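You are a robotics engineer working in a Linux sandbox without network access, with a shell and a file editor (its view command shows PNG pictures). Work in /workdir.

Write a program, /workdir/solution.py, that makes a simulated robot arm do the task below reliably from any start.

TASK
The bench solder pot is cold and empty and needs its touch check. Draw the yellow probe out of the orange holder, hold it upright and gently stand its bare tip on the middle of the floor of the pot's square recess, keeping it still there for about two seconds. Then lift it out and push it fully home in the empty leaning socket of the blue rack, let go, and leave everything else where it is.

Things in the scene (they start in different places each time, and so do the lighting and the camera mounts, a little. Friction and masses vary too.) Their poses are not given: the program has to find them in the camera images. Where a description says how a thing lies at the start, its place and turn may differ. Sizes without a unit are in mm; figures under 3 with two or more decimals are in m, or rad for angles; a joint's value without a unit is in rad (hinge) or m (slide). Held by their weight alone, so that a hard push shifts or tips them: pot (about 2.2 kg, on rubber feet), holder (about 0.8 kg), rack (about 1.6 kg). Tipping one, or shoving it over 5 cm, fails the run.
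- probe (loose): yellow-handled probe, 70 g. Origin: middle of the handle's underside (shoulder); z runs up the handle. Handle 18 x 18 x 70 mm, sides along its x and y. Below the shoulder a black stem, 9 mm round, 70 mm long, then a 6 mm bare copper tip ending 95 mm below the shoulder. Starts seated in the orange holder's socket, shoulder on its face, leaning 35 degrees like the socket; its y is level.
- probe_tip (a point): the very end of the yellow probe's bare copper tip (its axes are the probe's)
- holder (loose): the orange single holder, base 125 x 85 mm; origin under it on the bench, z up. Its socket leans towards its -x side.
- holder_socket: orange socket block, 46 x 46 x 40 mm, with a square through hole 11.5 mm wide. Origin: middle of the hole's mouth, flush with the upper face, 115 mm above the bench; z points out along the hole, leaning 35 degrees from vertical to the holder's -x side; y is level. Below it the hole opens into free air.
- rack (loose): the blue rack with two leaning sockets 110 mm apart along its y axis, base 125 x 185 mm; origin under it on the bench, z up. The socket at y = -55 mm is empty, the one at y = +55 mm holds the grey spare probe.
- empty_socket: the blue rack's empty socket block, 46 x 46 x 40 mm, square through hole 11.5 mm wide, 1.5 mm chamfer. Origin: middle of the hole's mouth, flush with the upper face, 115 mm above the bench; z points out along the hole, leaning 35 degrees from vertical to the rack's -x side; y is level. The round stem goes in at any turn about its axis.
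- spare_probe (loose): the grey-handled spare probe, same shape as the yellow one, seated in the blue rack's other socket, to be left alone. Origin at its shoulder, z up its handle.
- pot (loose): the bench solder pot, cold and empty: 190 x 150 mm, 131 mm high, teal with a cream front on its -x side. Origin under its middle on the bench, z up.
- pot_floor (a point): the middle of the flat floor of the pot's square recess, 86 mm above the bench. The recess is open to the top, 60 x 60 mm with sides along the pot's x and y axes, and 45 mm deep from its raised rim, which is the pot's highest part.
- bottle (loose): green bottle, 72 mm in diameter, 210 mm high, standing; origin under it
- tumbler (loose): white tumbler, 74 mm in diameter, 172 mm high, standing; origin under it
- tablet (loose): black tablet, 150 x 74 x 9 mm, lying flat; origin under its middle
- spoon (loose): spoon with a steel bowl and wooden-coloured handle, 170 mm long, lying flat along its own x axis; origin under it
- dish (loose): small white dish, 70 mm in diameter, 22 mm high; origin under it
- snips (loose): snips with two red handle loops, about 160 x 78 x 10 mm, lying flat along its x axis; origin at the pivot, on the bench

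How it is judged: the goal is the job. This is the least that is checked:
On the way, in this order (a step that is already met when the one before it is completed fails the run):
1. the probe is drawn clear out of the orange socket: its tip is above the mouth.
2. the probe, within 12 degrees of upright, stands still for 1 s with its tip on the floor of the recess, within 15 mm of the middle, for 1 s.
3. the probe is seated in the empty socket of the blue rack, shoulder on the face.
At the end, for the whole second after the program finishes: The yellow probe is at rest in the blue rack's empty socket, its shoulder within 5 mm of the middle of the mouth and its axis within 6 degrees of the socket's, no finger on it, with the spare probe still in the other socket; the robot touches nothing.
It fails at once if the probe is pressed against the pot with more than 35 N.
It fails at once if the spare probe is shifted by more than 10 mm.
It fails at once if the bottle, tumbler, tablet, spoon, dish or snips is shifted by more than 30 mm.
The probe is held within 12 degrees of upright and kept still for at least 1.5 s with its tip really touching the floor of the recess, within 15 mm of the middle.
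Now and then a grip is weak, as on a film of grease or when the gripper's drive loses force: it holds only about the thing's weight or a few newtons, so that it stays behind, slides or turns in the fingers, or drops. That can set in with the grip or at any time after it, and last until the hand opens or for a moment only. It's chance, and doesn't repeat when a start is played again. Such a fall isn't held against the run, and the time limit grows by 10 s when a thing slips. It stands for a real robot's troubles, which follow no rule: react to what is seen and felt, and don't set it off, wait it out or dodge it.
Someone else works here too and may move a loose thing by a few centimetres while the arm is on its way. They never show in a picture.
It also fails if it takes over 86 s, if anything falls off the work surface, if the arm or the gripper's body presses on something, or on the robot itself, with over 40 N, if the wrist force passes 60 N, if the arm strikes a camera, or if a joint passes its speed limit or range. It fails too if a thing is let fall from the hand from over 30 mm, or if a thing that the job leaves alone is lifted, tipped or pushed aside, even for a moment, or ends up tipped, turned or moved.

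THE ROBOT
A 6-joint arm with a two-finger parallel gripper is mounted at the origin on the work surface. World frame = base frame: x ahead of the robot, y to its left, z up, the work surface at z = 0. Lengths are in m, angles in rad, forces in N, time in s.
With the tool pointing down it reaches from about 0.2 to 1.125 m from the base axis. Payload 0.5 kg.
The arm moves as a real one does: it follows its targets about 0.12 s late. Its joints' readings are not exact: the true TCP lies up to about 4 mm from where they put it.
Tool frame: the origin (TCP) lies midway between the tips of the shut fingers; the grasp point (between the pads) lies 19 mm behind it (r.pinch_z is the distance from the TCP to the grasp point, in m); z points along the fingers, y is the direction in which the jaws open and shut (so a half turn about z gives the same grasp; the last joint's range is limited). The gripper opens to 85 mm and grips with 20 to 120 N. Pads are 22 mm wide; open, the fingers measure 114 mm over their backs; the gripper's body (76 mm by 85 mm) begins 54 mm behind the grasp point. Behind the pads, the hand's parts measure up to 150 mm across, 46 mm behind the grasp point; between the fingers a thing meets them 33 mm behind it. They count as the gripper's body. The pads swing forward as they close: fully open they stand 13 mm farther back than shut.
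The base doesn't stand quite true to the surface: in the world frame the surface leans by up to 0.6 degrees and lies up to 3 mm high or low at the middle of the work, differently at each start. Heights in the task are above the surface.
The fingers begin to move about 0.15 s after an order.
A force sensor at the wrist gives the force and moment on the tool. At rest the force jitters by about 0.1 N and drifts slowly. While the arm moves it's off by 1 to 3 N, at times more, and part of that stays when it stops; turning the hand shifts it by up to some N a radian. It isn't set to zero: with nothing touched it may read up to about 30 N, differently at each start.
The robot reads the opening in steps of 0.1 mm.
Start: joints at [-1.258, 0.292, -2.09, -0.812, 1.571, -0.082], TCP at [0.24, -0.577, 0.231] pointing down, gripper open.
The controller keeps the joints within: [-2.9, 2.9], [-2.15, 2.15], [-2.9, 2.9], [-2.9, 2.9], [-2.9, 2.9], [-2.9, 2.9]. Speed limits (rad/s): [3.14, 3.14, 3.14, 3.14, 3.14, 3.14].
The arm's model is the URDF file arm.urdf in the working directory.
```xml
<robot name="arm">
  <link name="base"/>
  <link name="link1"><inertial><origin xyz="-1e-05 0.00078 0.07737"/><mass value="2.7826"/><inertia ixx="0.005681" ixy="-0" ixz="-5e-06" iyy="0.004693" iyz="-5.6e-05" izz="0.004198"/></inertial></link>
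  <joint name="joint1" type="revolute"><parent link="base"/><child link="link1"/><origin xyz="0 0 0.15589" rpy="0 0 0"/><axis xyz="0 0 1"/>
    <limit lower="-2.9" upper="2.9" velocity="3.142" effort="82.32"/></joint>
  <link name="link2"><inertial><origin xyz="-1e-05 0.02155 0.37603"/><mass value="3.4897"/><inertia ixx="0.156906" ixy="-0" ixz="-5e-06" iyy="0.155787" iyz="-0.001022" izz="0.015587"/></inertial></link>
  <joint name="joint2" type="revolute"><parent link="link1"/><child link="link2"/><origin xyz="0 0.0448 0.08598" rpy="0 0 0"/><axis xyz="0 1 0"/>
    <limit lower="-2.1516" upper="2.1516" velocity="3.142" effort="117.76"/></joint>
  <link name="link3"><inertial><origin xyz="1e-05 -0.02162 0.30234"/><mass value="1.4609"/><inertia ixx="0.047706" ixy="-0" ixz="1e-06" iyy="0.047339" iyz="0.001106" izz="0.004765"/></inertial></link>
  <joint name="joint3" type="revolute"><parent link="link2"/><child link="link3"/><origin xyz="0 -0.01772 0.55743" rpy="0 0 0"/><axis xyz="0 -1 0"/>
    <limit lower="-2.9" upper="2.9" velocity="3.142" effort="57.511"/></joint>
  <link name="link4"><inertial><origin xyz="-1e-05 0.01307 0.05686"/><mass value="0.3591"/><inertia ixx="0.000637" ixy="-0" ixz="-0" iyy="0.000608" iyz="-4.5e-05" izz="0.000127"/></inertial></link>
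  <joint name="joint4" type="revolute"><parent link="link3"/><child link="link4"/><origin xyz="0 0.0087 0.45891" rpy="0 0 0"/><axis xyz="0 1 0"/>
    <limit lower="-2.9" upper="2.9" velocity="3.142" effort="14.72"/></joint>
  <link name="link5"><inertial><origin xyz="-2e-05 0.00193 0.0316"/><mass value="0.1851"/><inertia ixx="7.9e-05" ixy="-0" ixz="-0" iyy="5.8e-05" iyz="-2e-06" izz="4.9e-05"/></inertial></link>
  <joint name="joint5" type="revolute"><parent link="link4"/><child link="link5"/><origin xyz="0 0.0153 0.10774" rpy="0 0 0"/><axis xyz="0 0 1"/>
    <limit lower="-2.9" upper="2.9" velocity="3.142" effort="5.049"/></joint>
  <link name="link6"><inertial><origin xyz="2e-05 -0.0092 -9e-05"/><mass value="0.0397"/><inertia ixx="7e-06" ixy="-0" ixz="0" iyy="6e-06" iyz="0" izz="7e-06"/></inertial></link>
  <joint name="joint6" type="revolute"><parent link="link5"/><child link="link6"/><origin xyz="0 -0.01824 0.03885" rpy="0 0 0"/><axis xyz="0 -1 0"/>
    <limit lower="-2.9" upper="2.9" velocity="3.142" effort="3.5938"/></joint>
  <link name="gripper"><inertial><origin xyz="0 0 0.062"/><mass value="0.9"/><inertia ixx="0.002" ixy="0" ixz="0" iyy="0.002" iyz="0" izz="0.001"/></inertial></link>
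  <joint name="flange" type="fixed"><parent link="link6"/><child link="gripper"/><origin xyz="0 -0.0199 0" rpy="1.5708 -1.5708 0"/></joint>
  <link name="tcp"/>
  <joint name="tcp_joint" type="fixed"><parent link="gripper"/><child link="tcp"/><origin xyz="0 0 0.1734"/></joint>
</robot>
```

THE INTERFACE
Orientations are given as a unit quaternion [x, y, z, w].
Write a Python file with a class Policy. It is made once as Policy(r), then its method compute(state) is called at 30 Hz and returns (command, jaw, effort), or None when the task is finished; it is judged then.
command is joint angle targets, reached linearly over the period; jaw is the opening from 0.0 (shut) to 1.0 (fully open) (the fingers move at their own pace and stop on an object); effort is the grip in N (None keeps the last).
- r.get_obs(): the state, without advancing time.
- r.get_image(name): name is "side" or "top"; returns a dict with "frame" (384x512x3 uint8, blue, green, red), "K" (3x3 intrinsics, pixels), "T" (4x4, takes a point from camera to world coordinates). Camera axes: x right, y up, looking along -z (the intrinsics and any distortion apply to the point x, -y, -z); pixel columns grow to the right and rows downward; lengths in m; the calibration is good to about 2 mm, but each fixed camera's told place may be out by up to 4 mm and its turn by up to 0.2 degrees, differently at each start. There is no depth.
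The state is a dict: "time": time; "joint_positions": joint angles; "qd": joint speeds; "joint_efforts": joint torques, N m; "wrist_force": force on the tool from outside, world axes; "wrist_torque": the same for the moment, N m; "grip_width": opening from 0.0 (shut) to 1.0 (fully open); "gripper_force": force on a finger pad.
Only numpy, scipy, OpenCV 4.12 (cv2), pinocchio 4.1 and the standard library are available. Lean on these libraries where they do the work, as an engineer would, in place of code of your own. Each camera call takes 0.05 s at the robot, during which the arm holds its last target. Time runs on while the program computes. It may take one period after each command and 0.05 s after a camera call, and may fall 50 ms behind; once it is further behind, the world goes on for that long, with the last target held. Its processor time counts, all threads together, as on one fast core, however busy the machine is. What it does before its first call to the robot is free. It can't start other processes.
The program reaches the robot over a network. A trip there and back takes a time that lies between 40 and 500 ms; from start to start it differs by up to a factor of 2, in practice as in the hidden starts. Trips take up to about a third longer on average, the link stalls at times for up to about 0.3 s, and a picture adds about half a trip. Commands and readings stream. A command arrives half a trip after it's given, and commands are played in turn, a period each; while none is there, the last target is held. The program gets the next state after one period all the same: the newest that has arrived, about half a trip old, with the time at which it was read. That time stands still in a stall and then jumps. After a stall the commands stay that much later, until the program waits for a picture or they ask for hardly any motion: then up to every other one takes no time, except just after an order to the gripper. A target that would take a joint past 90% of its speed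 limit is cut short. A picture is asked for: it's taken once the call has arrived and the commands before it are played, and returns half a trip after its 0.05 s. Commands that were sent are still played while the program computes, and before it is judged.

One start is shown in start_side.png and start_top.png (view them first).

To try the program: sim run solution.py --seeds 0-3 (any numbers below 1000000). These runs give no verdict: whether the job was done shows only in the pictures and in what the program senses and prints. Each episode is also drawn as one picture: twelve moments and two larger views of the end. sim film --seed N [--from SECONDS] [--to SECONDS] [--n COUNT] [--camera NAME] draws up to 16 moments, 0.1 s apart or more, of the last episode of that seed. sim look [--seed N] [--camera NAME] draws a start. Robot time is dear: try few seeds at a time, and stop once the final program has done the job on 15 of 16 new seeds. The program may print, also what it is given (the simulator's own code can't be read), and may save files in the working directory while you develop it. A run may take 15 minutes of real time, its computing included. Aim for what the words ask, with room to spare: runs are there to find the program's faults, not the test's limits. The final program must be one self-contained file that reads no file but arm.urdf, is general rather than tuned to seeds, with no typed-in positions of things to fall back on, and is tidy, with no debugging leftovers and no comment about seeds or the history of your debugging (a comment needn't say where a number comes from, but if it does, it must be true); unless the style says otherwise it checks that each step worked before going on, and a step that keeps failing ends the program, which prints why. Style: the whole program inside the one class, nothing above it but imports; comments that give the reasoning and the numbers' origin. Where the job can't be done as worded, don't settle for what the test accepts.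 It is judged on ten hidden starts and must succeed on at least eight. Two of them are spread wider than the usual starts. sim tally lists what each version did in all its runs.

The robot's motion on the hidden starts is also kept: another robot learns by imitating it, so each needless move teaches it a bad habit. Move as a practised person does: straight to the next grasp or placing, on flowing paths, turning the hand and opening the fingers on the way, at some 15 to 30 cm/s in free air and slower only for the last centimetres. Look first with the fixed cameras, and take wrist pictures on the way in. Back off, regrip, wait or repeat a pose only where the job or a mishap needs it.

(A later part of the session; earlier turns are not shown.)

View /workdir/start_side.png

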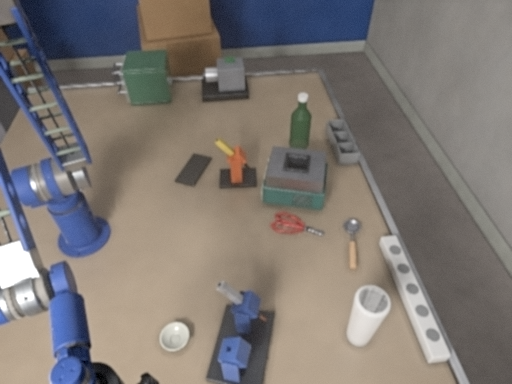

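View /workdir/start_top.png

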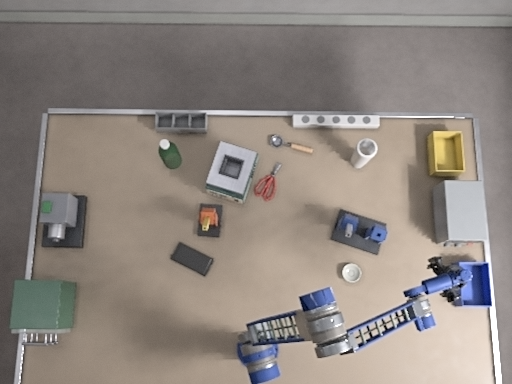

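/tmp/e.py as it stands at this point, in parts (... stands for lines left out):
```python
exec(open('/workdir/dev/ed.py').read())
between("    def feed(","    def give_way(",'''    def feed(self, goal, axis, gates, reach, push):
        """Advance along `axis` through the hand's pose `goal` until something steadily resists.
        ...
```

```bash
cd /workdir; python dev/plot.py logs/r1799215435285713.pkl 10 26; cp pics/plot.png pics/p1.png; python dev/plot.py logs/r1799215385387704.pkl 10 35;  cp pics/plot.png pics/p2.png; python dev/replay.py logs/r1799215382018368.pkl x; cp pics/looks.png pics/l1.png; python dev/replay.py logs/r1799215413787596.pkl x
```

View /workdir/pics/p1.png

View /workdir/pics/p2.png

View /workdir/pics/l1.png

View /workdir/pics/looks.png

```text
4.3 holder True [513.7 180.6   0. ] mm, turned -3.7 deg [-0.1  2.8] lag [array([-1.2, -1. ,  2.7]), array([-0.4, -0.4,  1. ])]
  found ('holder', np.float64(0.0036646638085474637))
9.9 pot True [ 614.6 -115.7    0. ] mm, turned -14.3 deg [ 2.4 -1.5] lag [array([-1.8,  1.4, -0.7]), array([-0.5,  0.6, -0. ])]
  held [ 0.   0.  27.3] [  3.7 -16.5  45.2] [ 0.4 -0.7]
11.1 pot True [ 615.  -115.5    0. ] mm, turned -14.4 deg [ 1.5 -1.8] lag [array([ 0.9, -0.7,  0.2]), array([ 0.9, -0.7,  0.9])]
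  held [  3.  -14.2  43. ] [  3.9 -14.2  45.9] [-0.2 -1.2]
16.1 pot True [ 614.9 -115.3    0. ] mm, turned -14.3 deg [ 2.  -1.8] lag [array([ 1.2, -0.1,  1.8]), array([ 1.2, -0.1,  1.7])]
  held [  3.6 -13.5  45.1] [ 1.3 -9.9 43.4] [ 1.5 -0.9]
20.8 rack True [ 515.4 -392.3    0. ] mm, turned 9.6 deg [ 2.6 -3.7] lag [array([1. , 0.7, 0.9]), array([1.1, 0.6, 1. ])]
  held [  2.3 -12.2  46. ] [ 3.6 -3.6 24.4] [ 3.  -1.7]
27.2 rack True [ 515.7 -392.5    0. ] mm, turned 9.9 deg [ 2.2 -3.4] lag [array([ 0.8,  0.1, -0.8]), array([ 0.2,  0. , -0.5])]
  found ('rack', np.float64(0.003330166234271431))
5.0 holder True [584.8 369.3   0. ] mm, turned -18.1 deg [-5.   3.9] lag [array([-1.4,  0.9,  0.9]), array([-1.1,  1.2,  0.2])]
  found ('holder', np.float64(0.0025943700619952548))
  9.6 s  the holder is now at [585.8 373.8   0. ] mm, turned -19.4 deg
9.2 holder True [585.8 373.8   0. ] mm, turned -19.4 deg [-5.  4.] lag [array([-0.2,  0.2,  1.1]), array([-0.2,  0.2,  1.1])]
  found ('holder', np.float64(0.004786330185943988))
14.9 pot True [468.5  12.4   0. ] mm, turned -13.3 deg [-6.2  0.9] lag [array([-0.3,  1. ,  1.2]), array([-0. ,  0.3,  0.2])]
  held [ 0.   0.  27.3] [ 3.2  1.3 25. ] [-3.9 -0.6]
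20.0 pot True [468.2  12.5   0. ] mm, turned -13.3 deg [-5.5  0.6] lag [array([-2.5,  0.1, -3.5]), array([-0.6, -0.1, -0.8])]
  held [ 3.1 -0.7 26.7] [  2.2 -16.2  41.1] [ 3.5 -0.6]
21.6 pot True [468.3  12.7   0. ] mm, turned -13.2 deg [-5.9  0.4] lag [array([0.8, 0.7, 2.6]), array([0.1, 0.2, 1.9])]
  held [  2.3 -17.7  42.8] [ -0.5 -18.7  43.3] [-3.4 -1.5]
22.9 pot True [468.4  12.8   0. ] mm, turned -13.3 deg [-5.9  0.4] lag [array([-1. , -0.1, -1.1]), array([-0.3, -0.1, -0.3])]
  held [ -0.4 -17.2  42.4] [  0.9 -15.7  41. ] [-1.9 -2.6]
30.0 pot True [468.5  12.7   0. ] mm, turned -13.3 deg [-6.   0.5] lag [array([-0.7,  0.2, -5. ]), array([-0.7,  0.2, -5. ])]
  held [  0.8 -15.7  40.8] [  3.9 -15.8  42.7] [-4.7 -2.4]
34.1 rack True [ 628.5 -246.9    0. ] mm, turned -13.6 deg [-2.6  3.2] lag [array([-1.2, -1.6,  2.6]), array([-0.9, -1.8,  0.9])]
  held [  3.8 -16.1  43. ] [ -7.8 -18.3  49.3] [ 2.1 -1.6]
35.5 rack True [ 628.4 -247.3    0. ] mm, turned -13.6 deg [-2.9  2.6] lag [array([1.1, 1.2, 0.7]), array([0.2, 0.1, 0.4])]
  held [ -6.6 -17.1  47.4] [ 1.2 -4.1 31.9] [-1.8 -0.5]
36.8 rack True [ 628.3 -247.2    0. ] mm, turned -13.5 deg [-3.   2.3] lag [array([-0.6,  0.1,  2. ]), array([-0.2,  0.1,  0.6])]
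  held [ 0.9 -4.6 32.3] [ 3.7  1.  25.4] [-5.9  0.1]
39.8 rack True [ 629.9 -247.9    0. ] mm, turned -12.5 deg [-3.1  2.5] lag [array([0.2, 0.1, 0.1]), array([-0. , -0.1, -0. ])]
  held [ 3.4  0.8 25.8] [-12.4  -6.7  24.8] [10.6  0.2]
41.4 rack True [ 630.  -247.5    0. ] mm, turned -12.5 deg [-2.8  3.6] lag [array([-1.3,  0.2,  1.9]), array([-1.3,  0.1, -0.1])]
  held [-13.8  -8.3  27.4] [ 0.9 -2.3 30.6] [0.2 0.8]
42.9 rack True [ 629.9 -247.8    0. ] mm, turned -12.4 deg [-3.1  2.6] lag [array([-0.5, -0.4, -2.2]), array([-0.1, -0.1, -0.8])]
  held [ 0.6 -2.4 30.8] [ 2.3 -2.  30.1] [-0.1  0.8]
50.2 rack True [ 630.4 -247.8    0. ] mm, turned -12.1 deg [-3.2  2.3] lag [array([ 0.7,  0.4, -0.8]), array([ 0.1, -0.1, -0.5])]
  found ('rack', np.float64(0.0004595479327795249))
```

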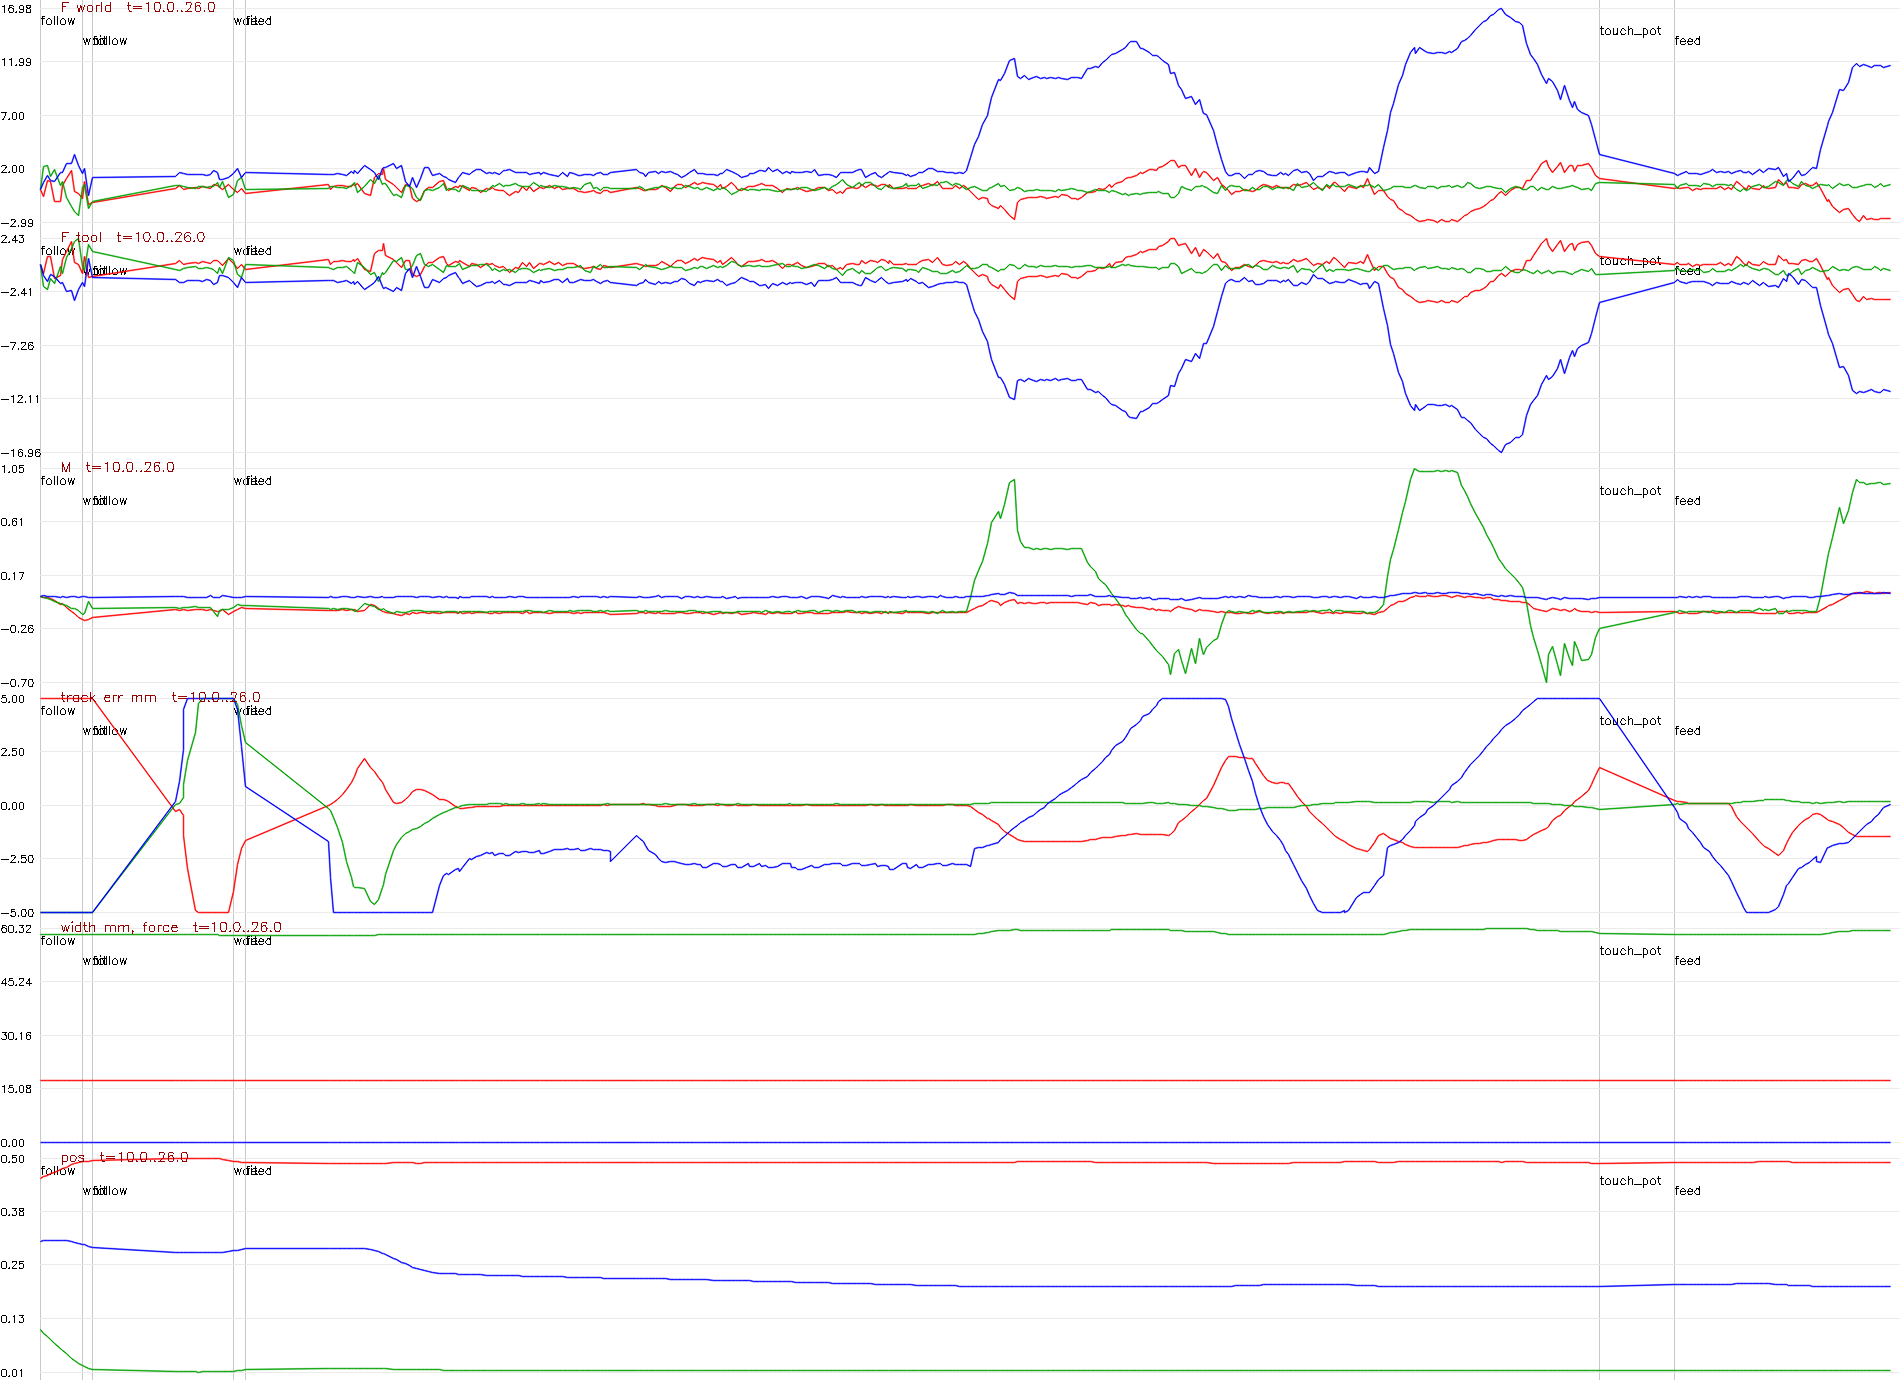

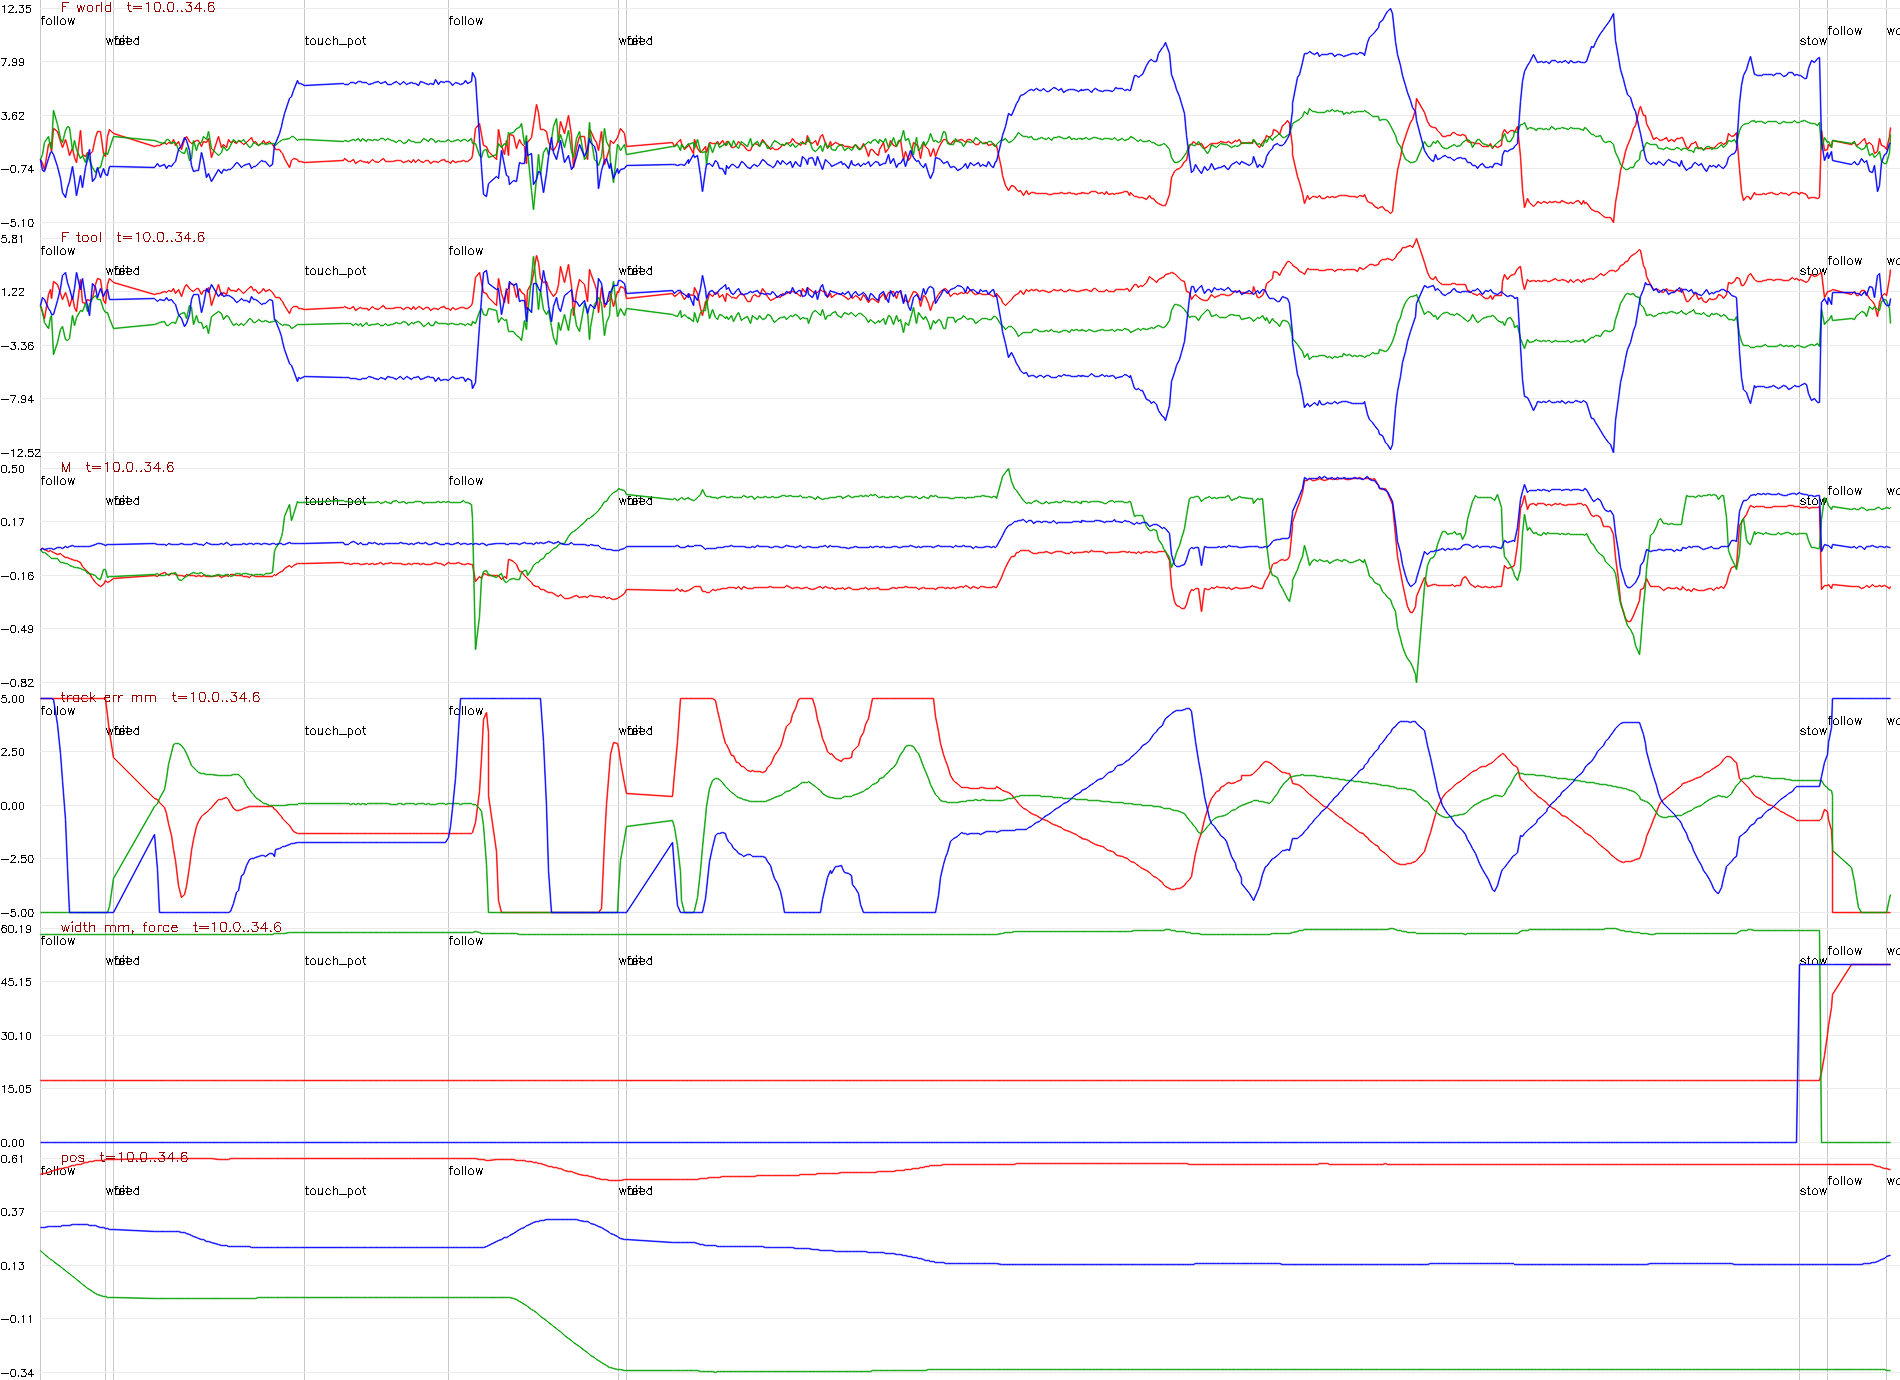

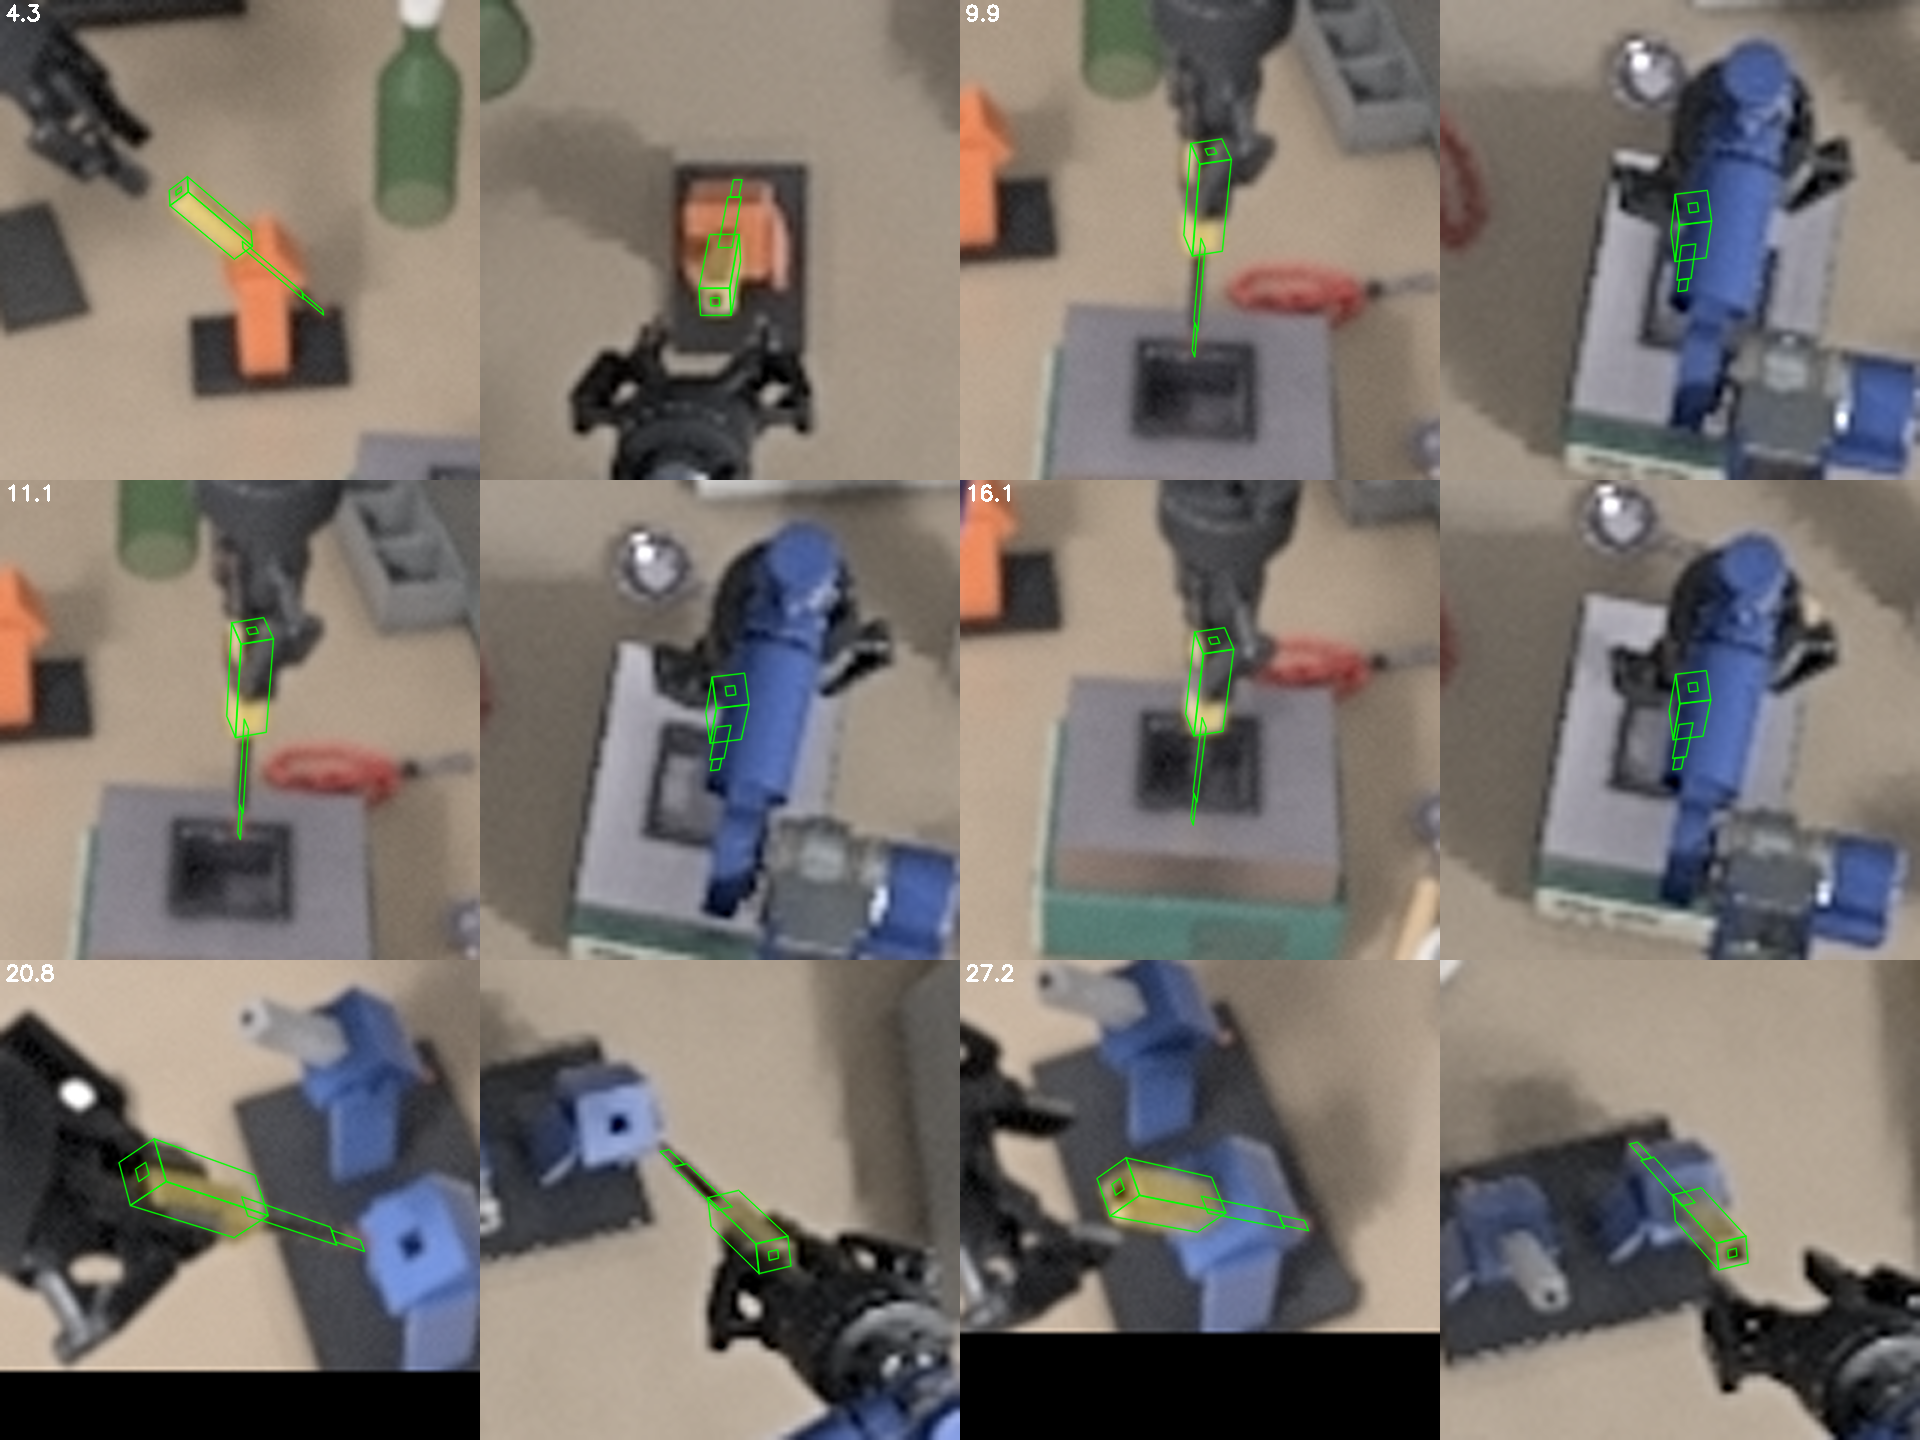

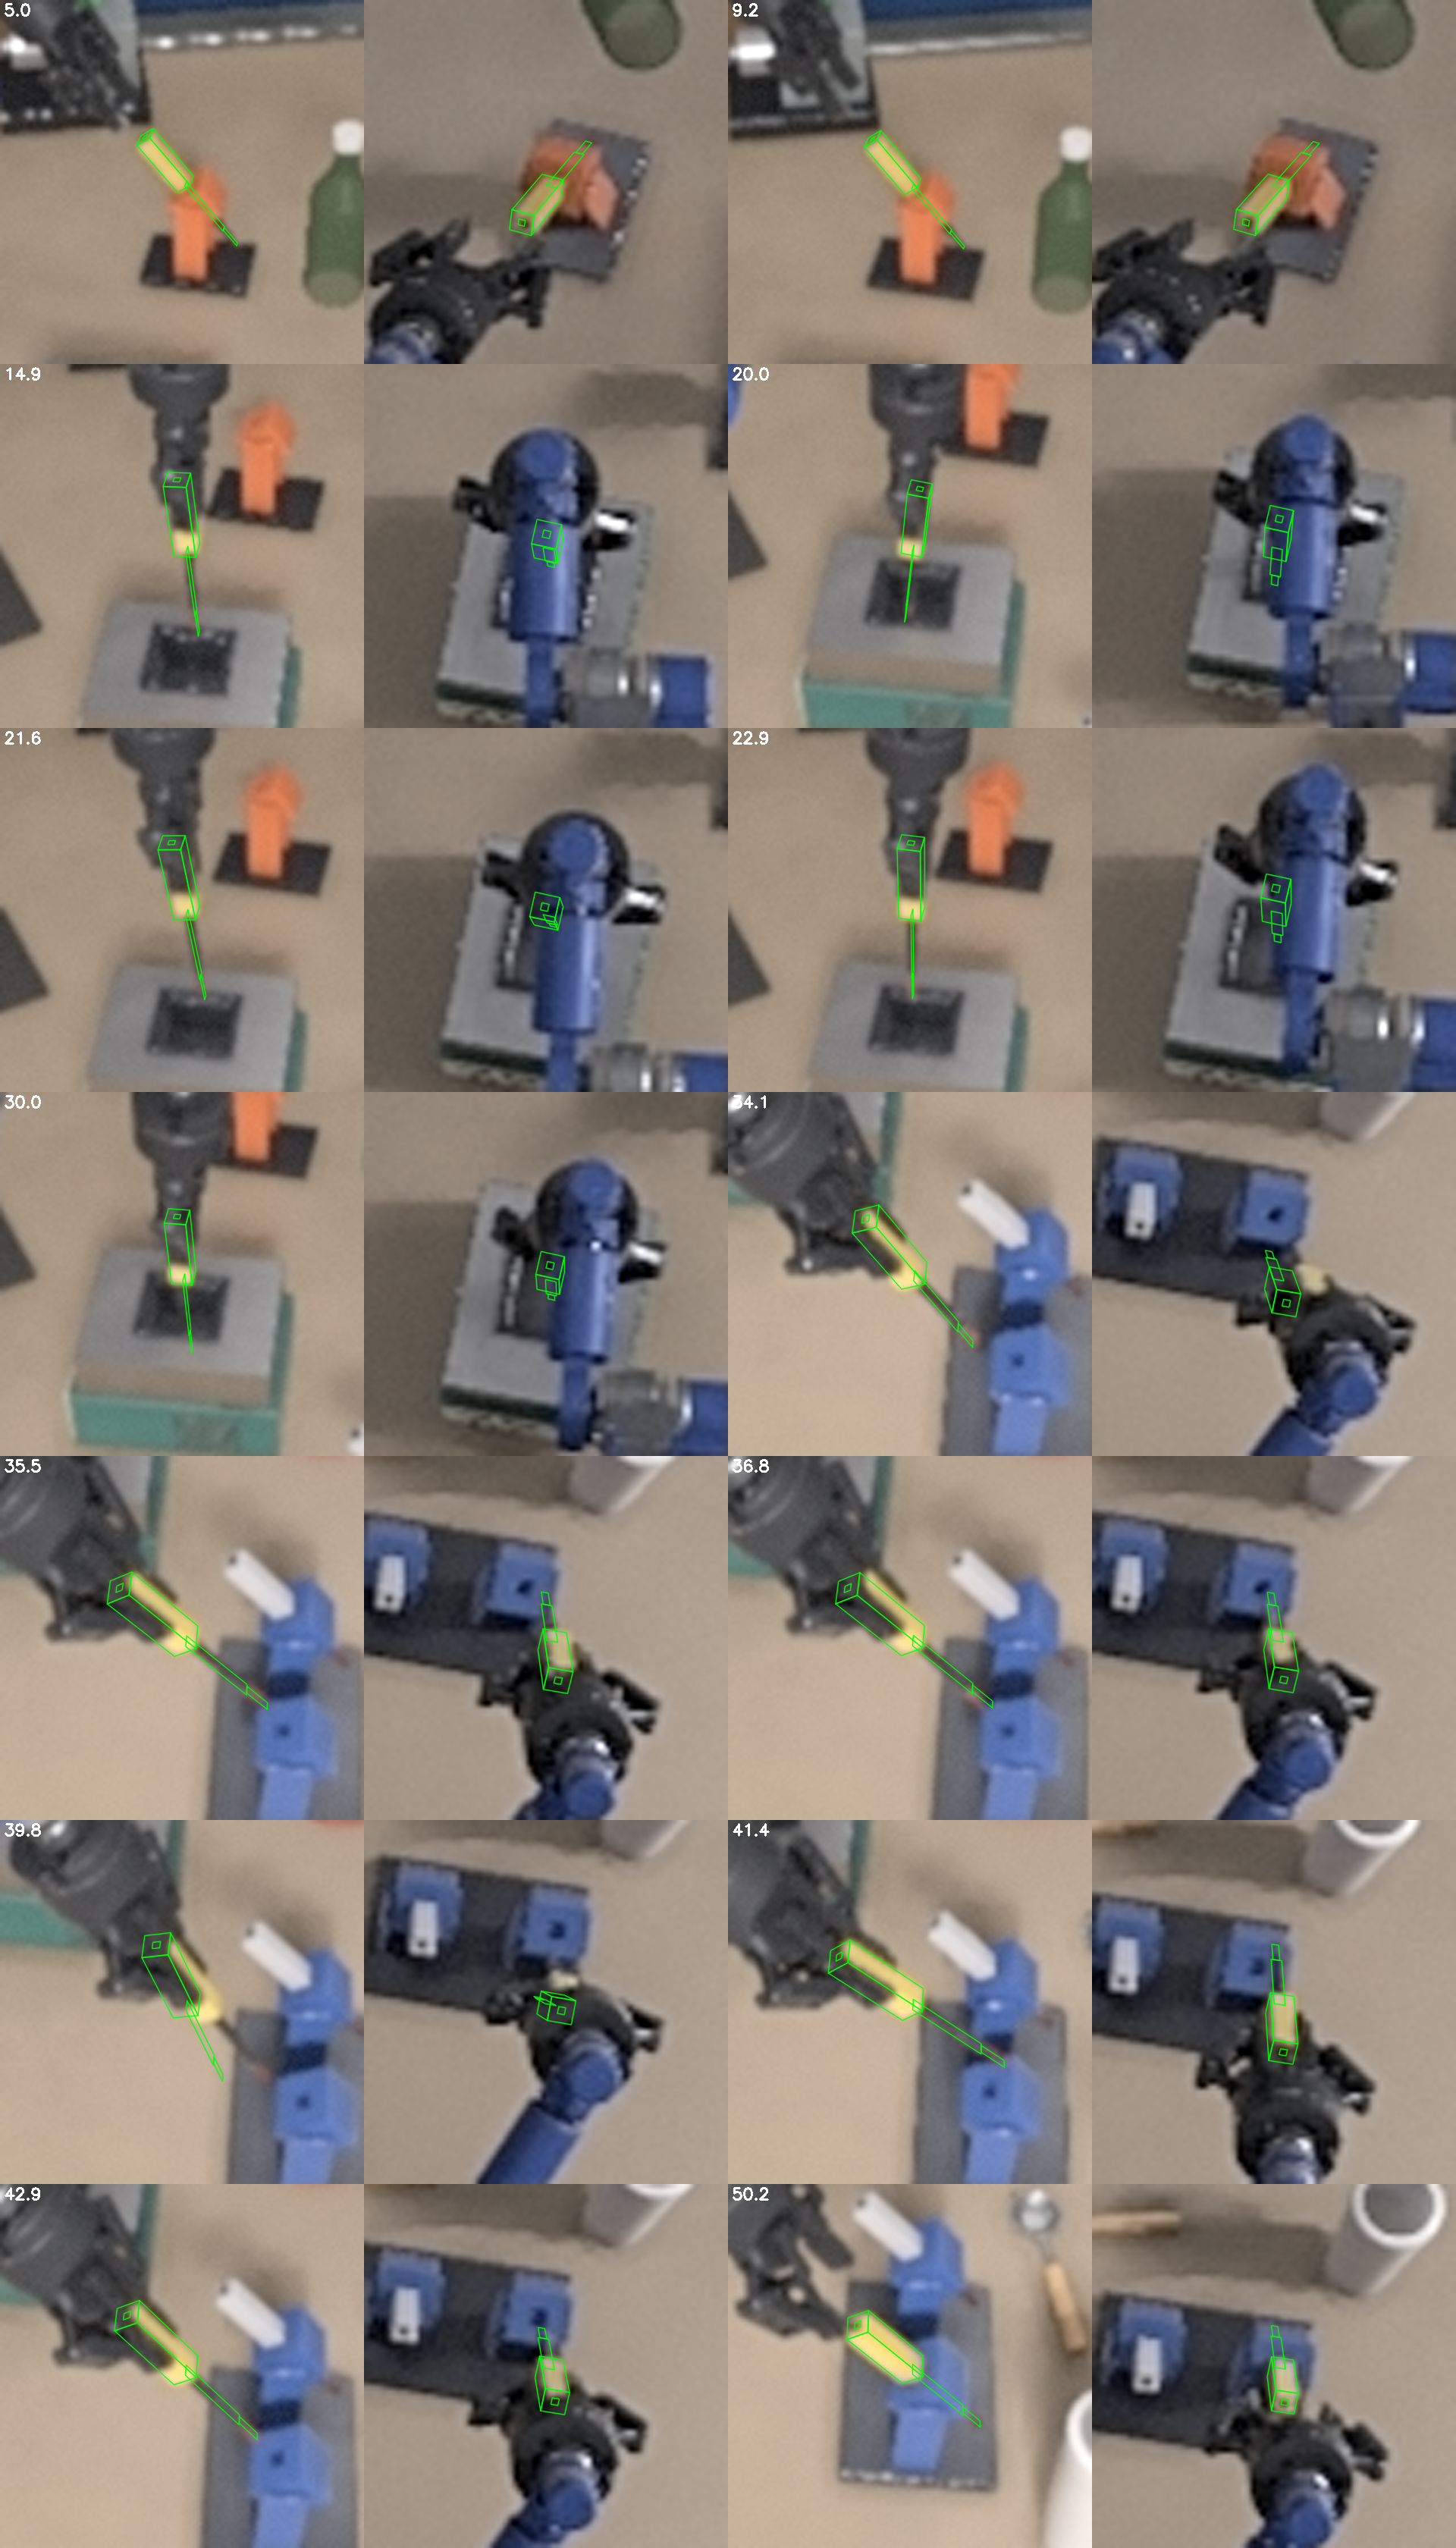

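```bash
cd /workdir; cat > /tmp/e.py <<'E'
exec(open('/workdir/dev/ed.py').read())
between("    def measure_held(","    def find_probe(",'''    def measure_held(self, views, name):
        """Measure the probe in the hand with the cameras trued to a thing; returns its pose.

        The parameters are a shift (x, y, z) and turns (about y, x) of the probe as it was grasped,
        at the grasp point. They take up the cameras' and the arm's errors, and any slip.
        """
        hand = views[-1]["hand"]
        pivot = self.along(-self.r.pinch_z)
        lever = np.linalg.inv(pivot) @ self.grasped
        views = [view for view in self.trued(views, name)
                 if self.score([view], self.open_marks, (view["hand"] @ self.grasped)[None]) > 0.5]
        errors = np.array([0.004, 0.004, 0.0035, 0.03])

        def likeness(p):
            in_hand = pivot @ self.poses(p[:, :3], pitch=p[:, 3]) @ lever
            return np.mean([self.score([view], self.held_marks, view["hand"] @ in_hand)[0] for view in views], axis=0)

        def best(doubts, *axes):
            return self.climb(lambda p: likeness(p) - 0.012 * ((p / doubts) ** 2).sum(1),
                              self.grid(*axes), (0.002, 0.002, 0.002, 0.03), (24, 8, 4, 2))

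        if views:
            near = np.arange(-3, 4) * 0.003
            p, score = best(errors, near, near, near, [-0.04, 0, 0.04])
            # A weak grip lets it slide and turn in the pads' plane, but never across it.
            slips = np.array([0.008, errors[1], 0.025, 0.8])
            slip, slip_score = best(slips, np.arange(-3, 4) * 0.004, [-0.005, 0, 0.005],
                                    np.arange(-4, 11) * 0.004, np.arange(-18, 19) * 0.07)
            self.dbg = (len(views), round(score, 2), round(slip_score, 2), slip * 1000)
        if not views or max(score, slip_score) < 0.25:
            self.say("the held probe is hidden; going by where it was")
            return hand @ self.held
        slipped = slip_score > score + 0.1
        expected = np.zeros(5)
        if slipped:
            p, errors, expected = slip, errors * (1.5, 1, 2, 3), np.r_[slip * (1, 0, 1, 1), 0]

        def in_hand(p):
            return pivot @ self.pose(p[:3], (p[4], p[3], 0)) @ lever

        middle = self.apply(in_hand(np.r_[p, 0]), self.HANDLE / 2 * self.UP)
        fingers = self.put(self.pose((0, middle[1], 0)), self.finger_shape(0.018, 0.5, middle * (1000, 0, 1000)))
        others = [self.surroundings(view, show=[name], behind=True) + self.put(view["hand"], fingers) for view in views]
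        p = self.fit(views, self.shapes["probe"], others, lambda p, k: views[k]["hand"] @ in_hand(p), np.r_[p, 0],
                     (0.0015, 0.0015, 0.0015, 0.015, 0.015), np.r_[errors, 0.007], expected)
        self.held = in_hand(p)
        if slipped:
            self.grasped = in_hand(p * (1, 0, 1, 1, 0))
            self.say(f"the probe has slid {p[2] * 1000:.0f} mm and turned {np.degrees(p[3]):.0f} deg in the fingers")
        return hand @ self.held

''')
between("    def finger_shape(","    # ------------------------------------------------------------------ seeing: finding",'''    def finger_shape(self, opening, spare, anchor=(0, 0, -26)):
        """The two fingers, made `spare` mm larger all round."""
        y = opening * 500 + 7 + spare / 2
        size = (22 + 2 * spare, 14 + spare, 52 + 2 * spare)
        return [facet for s in (1, -1)
                for facet in self.box(f"finger{s}", (0, s * y, -26), size, np.add(anchor, (0, s * y, 0)))]

''')
between("    def surroundings(","    def measure(",'''    def surroundings(self, view, name=None, show=(), behind=False):
        """What else is in a view: the things in `show` as they look, the rest as hiding shapes."""
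        shape = []
        for other, T in self.at.items():
            if other != name:
                shape += self.put(T, self.shapes["empty holder" if other == "holder" else other], other not in show)
        if behind:    # sorted as if twice as far off, so that they are painted first
            eye = view["T"][:3, 3]
            shape = [(label, np.vstack([points[:4], 2 * points[4] - eye])) for label, points in shape]
        return view["arm"] + shape

''')
rep('''        maps["thin"] = ramp(cv2.morphologyEx(light, cv2.MORPH_BLACKHAT, np.ones((6, 6))), 0.05, 0.45)
''','''        maps["not yellow"] = 1 - maps["yellow"]
        maps["open"] = 1 - hidden.astype(np.float32)
        # The stem is a dark line, 2 to 4 pixels wide, that wasn't there in the first picture.
        lines = cv2.morphologyEx(light, cv2.MORPH_BLACKHAT, np.ones((7, 7)))
        old = self.old_lines.setdefault(view["name"], lines)
        maps["stem"] = np.tanh(np.maximum(smooth(lines - old), 0) / 0.5) * maps["open"]
'''.replace("smooth(lines - old)","cv2.GaussianBlur(lines - old, (0, 0), 0.7)"))
rep("view = dict(self.r.get_image(name), blur=blur)","view = dict(self.r.get_image(name), name=name, blur=blur)")
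rep('''[("thin", spots([0], [0], np.arange(-85, -10, 8)), 1)]
''','''[("stem", spots([0], [0], np.arange(-82, -8, 6)), 1)]
        self.open_marks = [("open", spots([0], [0], np.arange(-90, 0, 15)), 1)]
        # In the hand, the handle's upper part is mostly behind the fingers.
        self.held_marks = [("yellow", spots([-5, 5], [-5, 5], [3, 12]), 2), ("yellow", self.handle_marks[0][1], 1),
                           ("not yellow", spots([-5, 5], [-5, 5], [-14]), 1), ("stem", self.stem_marks[0][1], 3)]
''')
rep('''        self.held = None      # the probe's pose in the tool frame while it is in the hand
''','''        self.grasped = None   # the probe's pose in the tool frame, as it was grasped
        self.held = None      # the same as last seen, or None while it isn't in the hand
        self.old_lines = {}
''')
rep('''        self.held = np.linalg.inv(self.fk(self.q)) @ probe
        self.held[1, 3] = 0.0
''','''        self.held = self.grasped = np.linalg.inv(grasp)
''')
save()
E
python /tmp/e.py
cat > dev/held.py <<'E'
from off import *
rows=[]; rng=np.random.default_rng(0)
files=sorted(glob.glob('logs/r*.pkl'))[int(sys.argv[1]):]
for f in files:
  log,pics,said=pickle.load(open(f,'rb'))
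  P=mk(pics[0][1],pics[0][3]); P.look(); P.say=lambda t:None; print(f)
  for i,(tag,ims,T,st) in enumerate(pics):
    if st['held'] is None: continue
    P.r.set(ims,st); P.state=st; P.at=dict(st['at']); P.split=dict(st['split']); P.held=st['held']; views=P.look()
    for v,im in zip(views,ims): v['hand']=im['hand']
    c=T[:3,3]+T[:3,2]*.1
    name=min(P.split,key=lambda n:np.linalg.norm(P.at[n][:2,3]-c[:2])); ok=P.relocate(views,name)
    G=st.get('grasped',P.pose((0,0,.0273),(0,np.pi,0))); P.grasped=G
    t=time.process_time(); pr=P.measure_held(views,name); t=time.process_time()-t; h=P.held.copy(); dbg=P.dbg
    tip=lambda h:P.apply(h,-.095*P.UP)*1000
    errs=[]
    for k in range(6):
        pv=P.along(-.0187); big=k>=3
        D=P.pose(rng.normal(size=3)*.002+(0,0,-big*rng.uniform(0,.02)),(0,rng.normal()*(.35 if big else .015),0))
        P.held=P.grasped=pv@D@np.linalg.inv(pv)@G; P.measure_held(views,name); errs.append(np.linalg.norm(tip(P.held)-tip(h)))
    print('  ',tag,name,'z%.3f'%T[2,3],'held',h[:3,3]*1000,np.degrees(h[:2,2]),'tip',tip(h),dbg,'%.2f'%t,np.array(errs))
    rows.append(overlay(P,P.trued(views,name),P.put(pr,P.shapes['probe'][:6]+P.shapes['probe'][7::4]),P.apply(pr,-.02*P.UP),(34,24),320)); cv2.putText(rows[-1],tag,(5,20),0,.7,(255,255,255),2)
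rows+= [rows[0]*0]*3
for k in range(0,len(rows)-3,15): cv2.imwrite('pics/held%d.png'%(k//15),np.vstack([np.hstack(rows[i:i+3]) for i in range(k,min(k+15,len(rows)-3),3)]))
E
export OMP_NUM_THREADS=1 OPENBLAS_NUM_THREADS=1; python dev/held.py 0
```

```text
logs/r1799215190933203.pkl
   10.0 pot z0.283 held [ 1.7 -6.1 24. ] [ 3. -0.] tip [ -3.3  -6.1 118.9] (1, np.float64(0.59), np.float64(0.61), array([ 3.2, -0.4, -6.4, -7.2])) 0.03 [ 2.1  6.2  6.6 13.2 13.7 15.1]
   12.4 pot z0.208 held [ 2.  -5.1 24.1] [-4.4  0.2] tip [  9.3  -5.5 118.8] (1, np.float64(0.45), np.float64(0.48), array([ 0. ,  0.4, -8.4, 53.7])) 0.03 [ 1.   0.1  0.7 12.   4.8 35.9]
   17.1 rack z0.231 held [ 0.2 -6.8 24.4] [-0.6 -0.3] tip [  1.2  -6.4 119.4] (2, np.float64(0.64), np.float64(0.65), array([  5.2,  -4.6,  -4.5, -40. ])) 0.07 [ 0.2  0.1  0.2  0.3 14.3  0.2]
logs/r1799215382018368.pkl
   9.9 pot z0.283 held [-2.7  1.6 25. ] [ 0.4 -0.5] tip [ -3.3   2.4 120. ] (1, np.float64(0.68), np.float64(0.7), array([-2.4,  0. ,  8.8,  6.5])) 0.03 [5.  1.4 2.6 3.2 3.3 1.1]
   11.1 pot z0.299 held [ 0.5 -4.7 34.8] [-0.3 -0.7] tip [  1.   -3.6 129.8] (1, np.float64(0.69), np.float64(0.71), array([0. , 0. , 9.3, 0. ])) 0.03 [1.3 3.5 1.4 4.6 2.3 9.9]
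   16.1 pot z0.209 held [-4.5  5.8 23.9] [ 1.8 -0. ] tip [ -7.5   5.9 118.9] (1, np.float64(0.46), np.float64(0.51), array([ 0.4,  0.1, 11.9, -6.5])) 0.03 [ 4.   2.7  6.  12.4 12.  20.5]
   20.8 rack z0.253 held [-1.9 -1.7 27.3] [-2.  0.] tip [  1.3  -1.7 122.2] (2, np.float64(0.72), np.float64(0.72), array([  2. ,  -0.8,  -0.7, -19.2])) 0.06 [0.8 0.7 0.8 0.9 0.8 1.9]
logs/r1799215385387704.pkl
   11.0 pot z0.283 held [ 2.2  1.  25.3] [ 0.1 -0.2] tip [  2.1   1.4 120.3] (1, np.float64(0.62), np.float64(0.64), array([2.3, 0. , 6.7, 0. ])) 0.03 [5.5 0.9 3.1 1.8 7.8 7.8]
   13.5 pot z0.209 held [ 0.7  3.1 26. ] [-0.  0.] tip [  0.7   3.1 121. ] (1, np.float64(0.45), np.float64(0.5), array([ -2.8,   0. ,   9.7, 187.7])) 0.03 [ 4.9  2.3  1.9 23.7 27.  27.5]
   17.8 rack z0.235 held [-0.2 -0.1 28.3] [-0.8  0.6] tip [  1.1  -1.  123.3] (2, np.float64(0.58), np.float64(0.58), array([  3.2,   0.3,   1.1, -22.3])) 0.07 [ 1.   1.   1.7 21.3  8.2  1.7]
logs/r1799215413787596.pkl
   14.9 pot z0.283 held [ 3.8 -1.  22.7] [-1.9  0.1] tip [  6.9  -1.2 117.6] (1, np.float64(0.67), np.float64(0.69), array([ 3.2, -0.3,  3.5, 22. ])) 0.03 [1.6 0.3 0.6 6.7 3.8 2.7]
   20.0 pot z0.213 held [ 4.4 -5.8 28.3] [-0.6  0.2] tip [  5.4  -6.2 123.3] (1, np.float64(0.4), np.float64(0.47), array([   7.6,    0. ,    9.2, -151.2])) 0.03 [ 5.6  2.4 16.1 16.1 18.7  6.1]
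   21.6 pot z0.298 held [ 4.6  0.1 22.6] [-2.6  0. ] tip [  9.    0.1 117.5] (1, np.float64(0.67), np.float64(0.69), array([ 4.3, -0.4,  4. , 19.2])) 0.03 [1.  2.7 4.6 5.6 4.1 0.9]
   22.9 pot z0.298 held [ 3.8  1.8 23.8] [-1.9 -1.1] tip [  7.    3.6 118.8] (1, np.float64(0.62), np.float64(0.65), array([ 3.5, -0.3,  6.8, 17.7])) 0.03 [1.4 3.2 1.2 0.6 7.8 2.9]
   30.0 pot z0.212 held [ 6.6 -2.7 27.6] [-2.6 -0.1] tip [ 10.9  -2.6 122.5] (1, np.float64(0.38), np.float64(0.42), array([  13.3,   -0.3,    9.9, -305.7])) 0.03 [ 5.   5.8  4.4 43.4 20.7 36. ]
   34.1 rack z0.252 held [ 1.8 -3.2 29.2] [0.  0.7] tip [  1.8  -4.3 124.2] (2, np.float64(0.51), np.float64(0.54), array([ 10. ,  -1.6,   3.5, -80.8])) 0.06 [  1.6   0.6   1.4  15.8 126.4   1.6]
   35.5 rack z0.259 held [ 1.1 -3.7 32. ] [-2.9  0.4] tip [  5.8  -4.3 126.9] (2, np.float64(0.59), np.float64(0.61), array([  7.2,  -2.7,   2. , -57.3])) 0.07 [ 0.7  0.7  1.5 21.3  1.3  1.3]
   36.8 rack z0.244 held [ 3.7 -0.2 26.7] [-2.   0.1] tip [  7.1  -0.4 121.6] (2, np.float64(0.51), np.float64(0.52), array([ 6.5,  4.2, -3.2, 40.8])) 0.07 [ 0.8  0.7 10.8  1.9 22.2  3.9]
   39.8 rack z0.238 held [ 2.5 -2.  29.6] [-5.1  0.1] tip [ 10.9  -2.2 124.2] (2, np.float64(0.43), np.float64(0.46), array([ 8.4,  5.8, -6.3, 24.5])) 0.06 [ 0.3  3.1  0.5  6.8 21.2 18. ]
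   41.4 rack z0.246 held [ 0.4 -2.8 31.3] [-0.4  0.4] tip [  1.1  -3.5 126.3] (2, np.float64(0.61), np.float64(0.65), array([   2.7,   -2. ,   11.9, -110.8])) 0.09 [0.3 0.5 0.5 0.5 8.6 0.5]
   42.9 rack z0.242 held [ 2.4 -1.8 29.9] [-0.4  0.3] tip [  3.   -2.2 124.9] (2, np.float64(0.55), np.float64(0.58), array([  4. ,  -3.7,   5.5, -40. ])) 0.07 [1.2 3.6 0.7 2.1 1.3 2.2]
logs/r1799215435285713.pkl
   10.5 pot z0.283 held [-1.7 -2.2 25.9] [0.9 0.1] tip [ -3.3  -2.3 120.9] (1, np.float64(0.64), np.float64(0.65), array([ -8.8,  -0.5,   4.8, 121.5])) 0.03 [2.4 1.2 2.6 1.8 4.3 4.2]
   11.8 pot z0.293 held [-2.1  1.3 30.2] [-1.6 -1.1] tip [  0.5   3.1 125.1] (1, np.float64(0.64), np.float64(0.65), array([ -1.6,   0. ,   6. , -12. ])) 0.03 [ 4.3  7.4  5.8 14.8 10.5  0.2]
   23.5 pot z0.210 held [-2.4  1.6 28. ] [1.1 0. ] tip [ -4.3   1.6 123. ] (1, np.float64(0.39), np.float64(0.47), array([   5.6,   -0.3,    8.8, -250.7])) 0.03 [ 4.2  3.2  2.  35.1 35.8 36.9]
```

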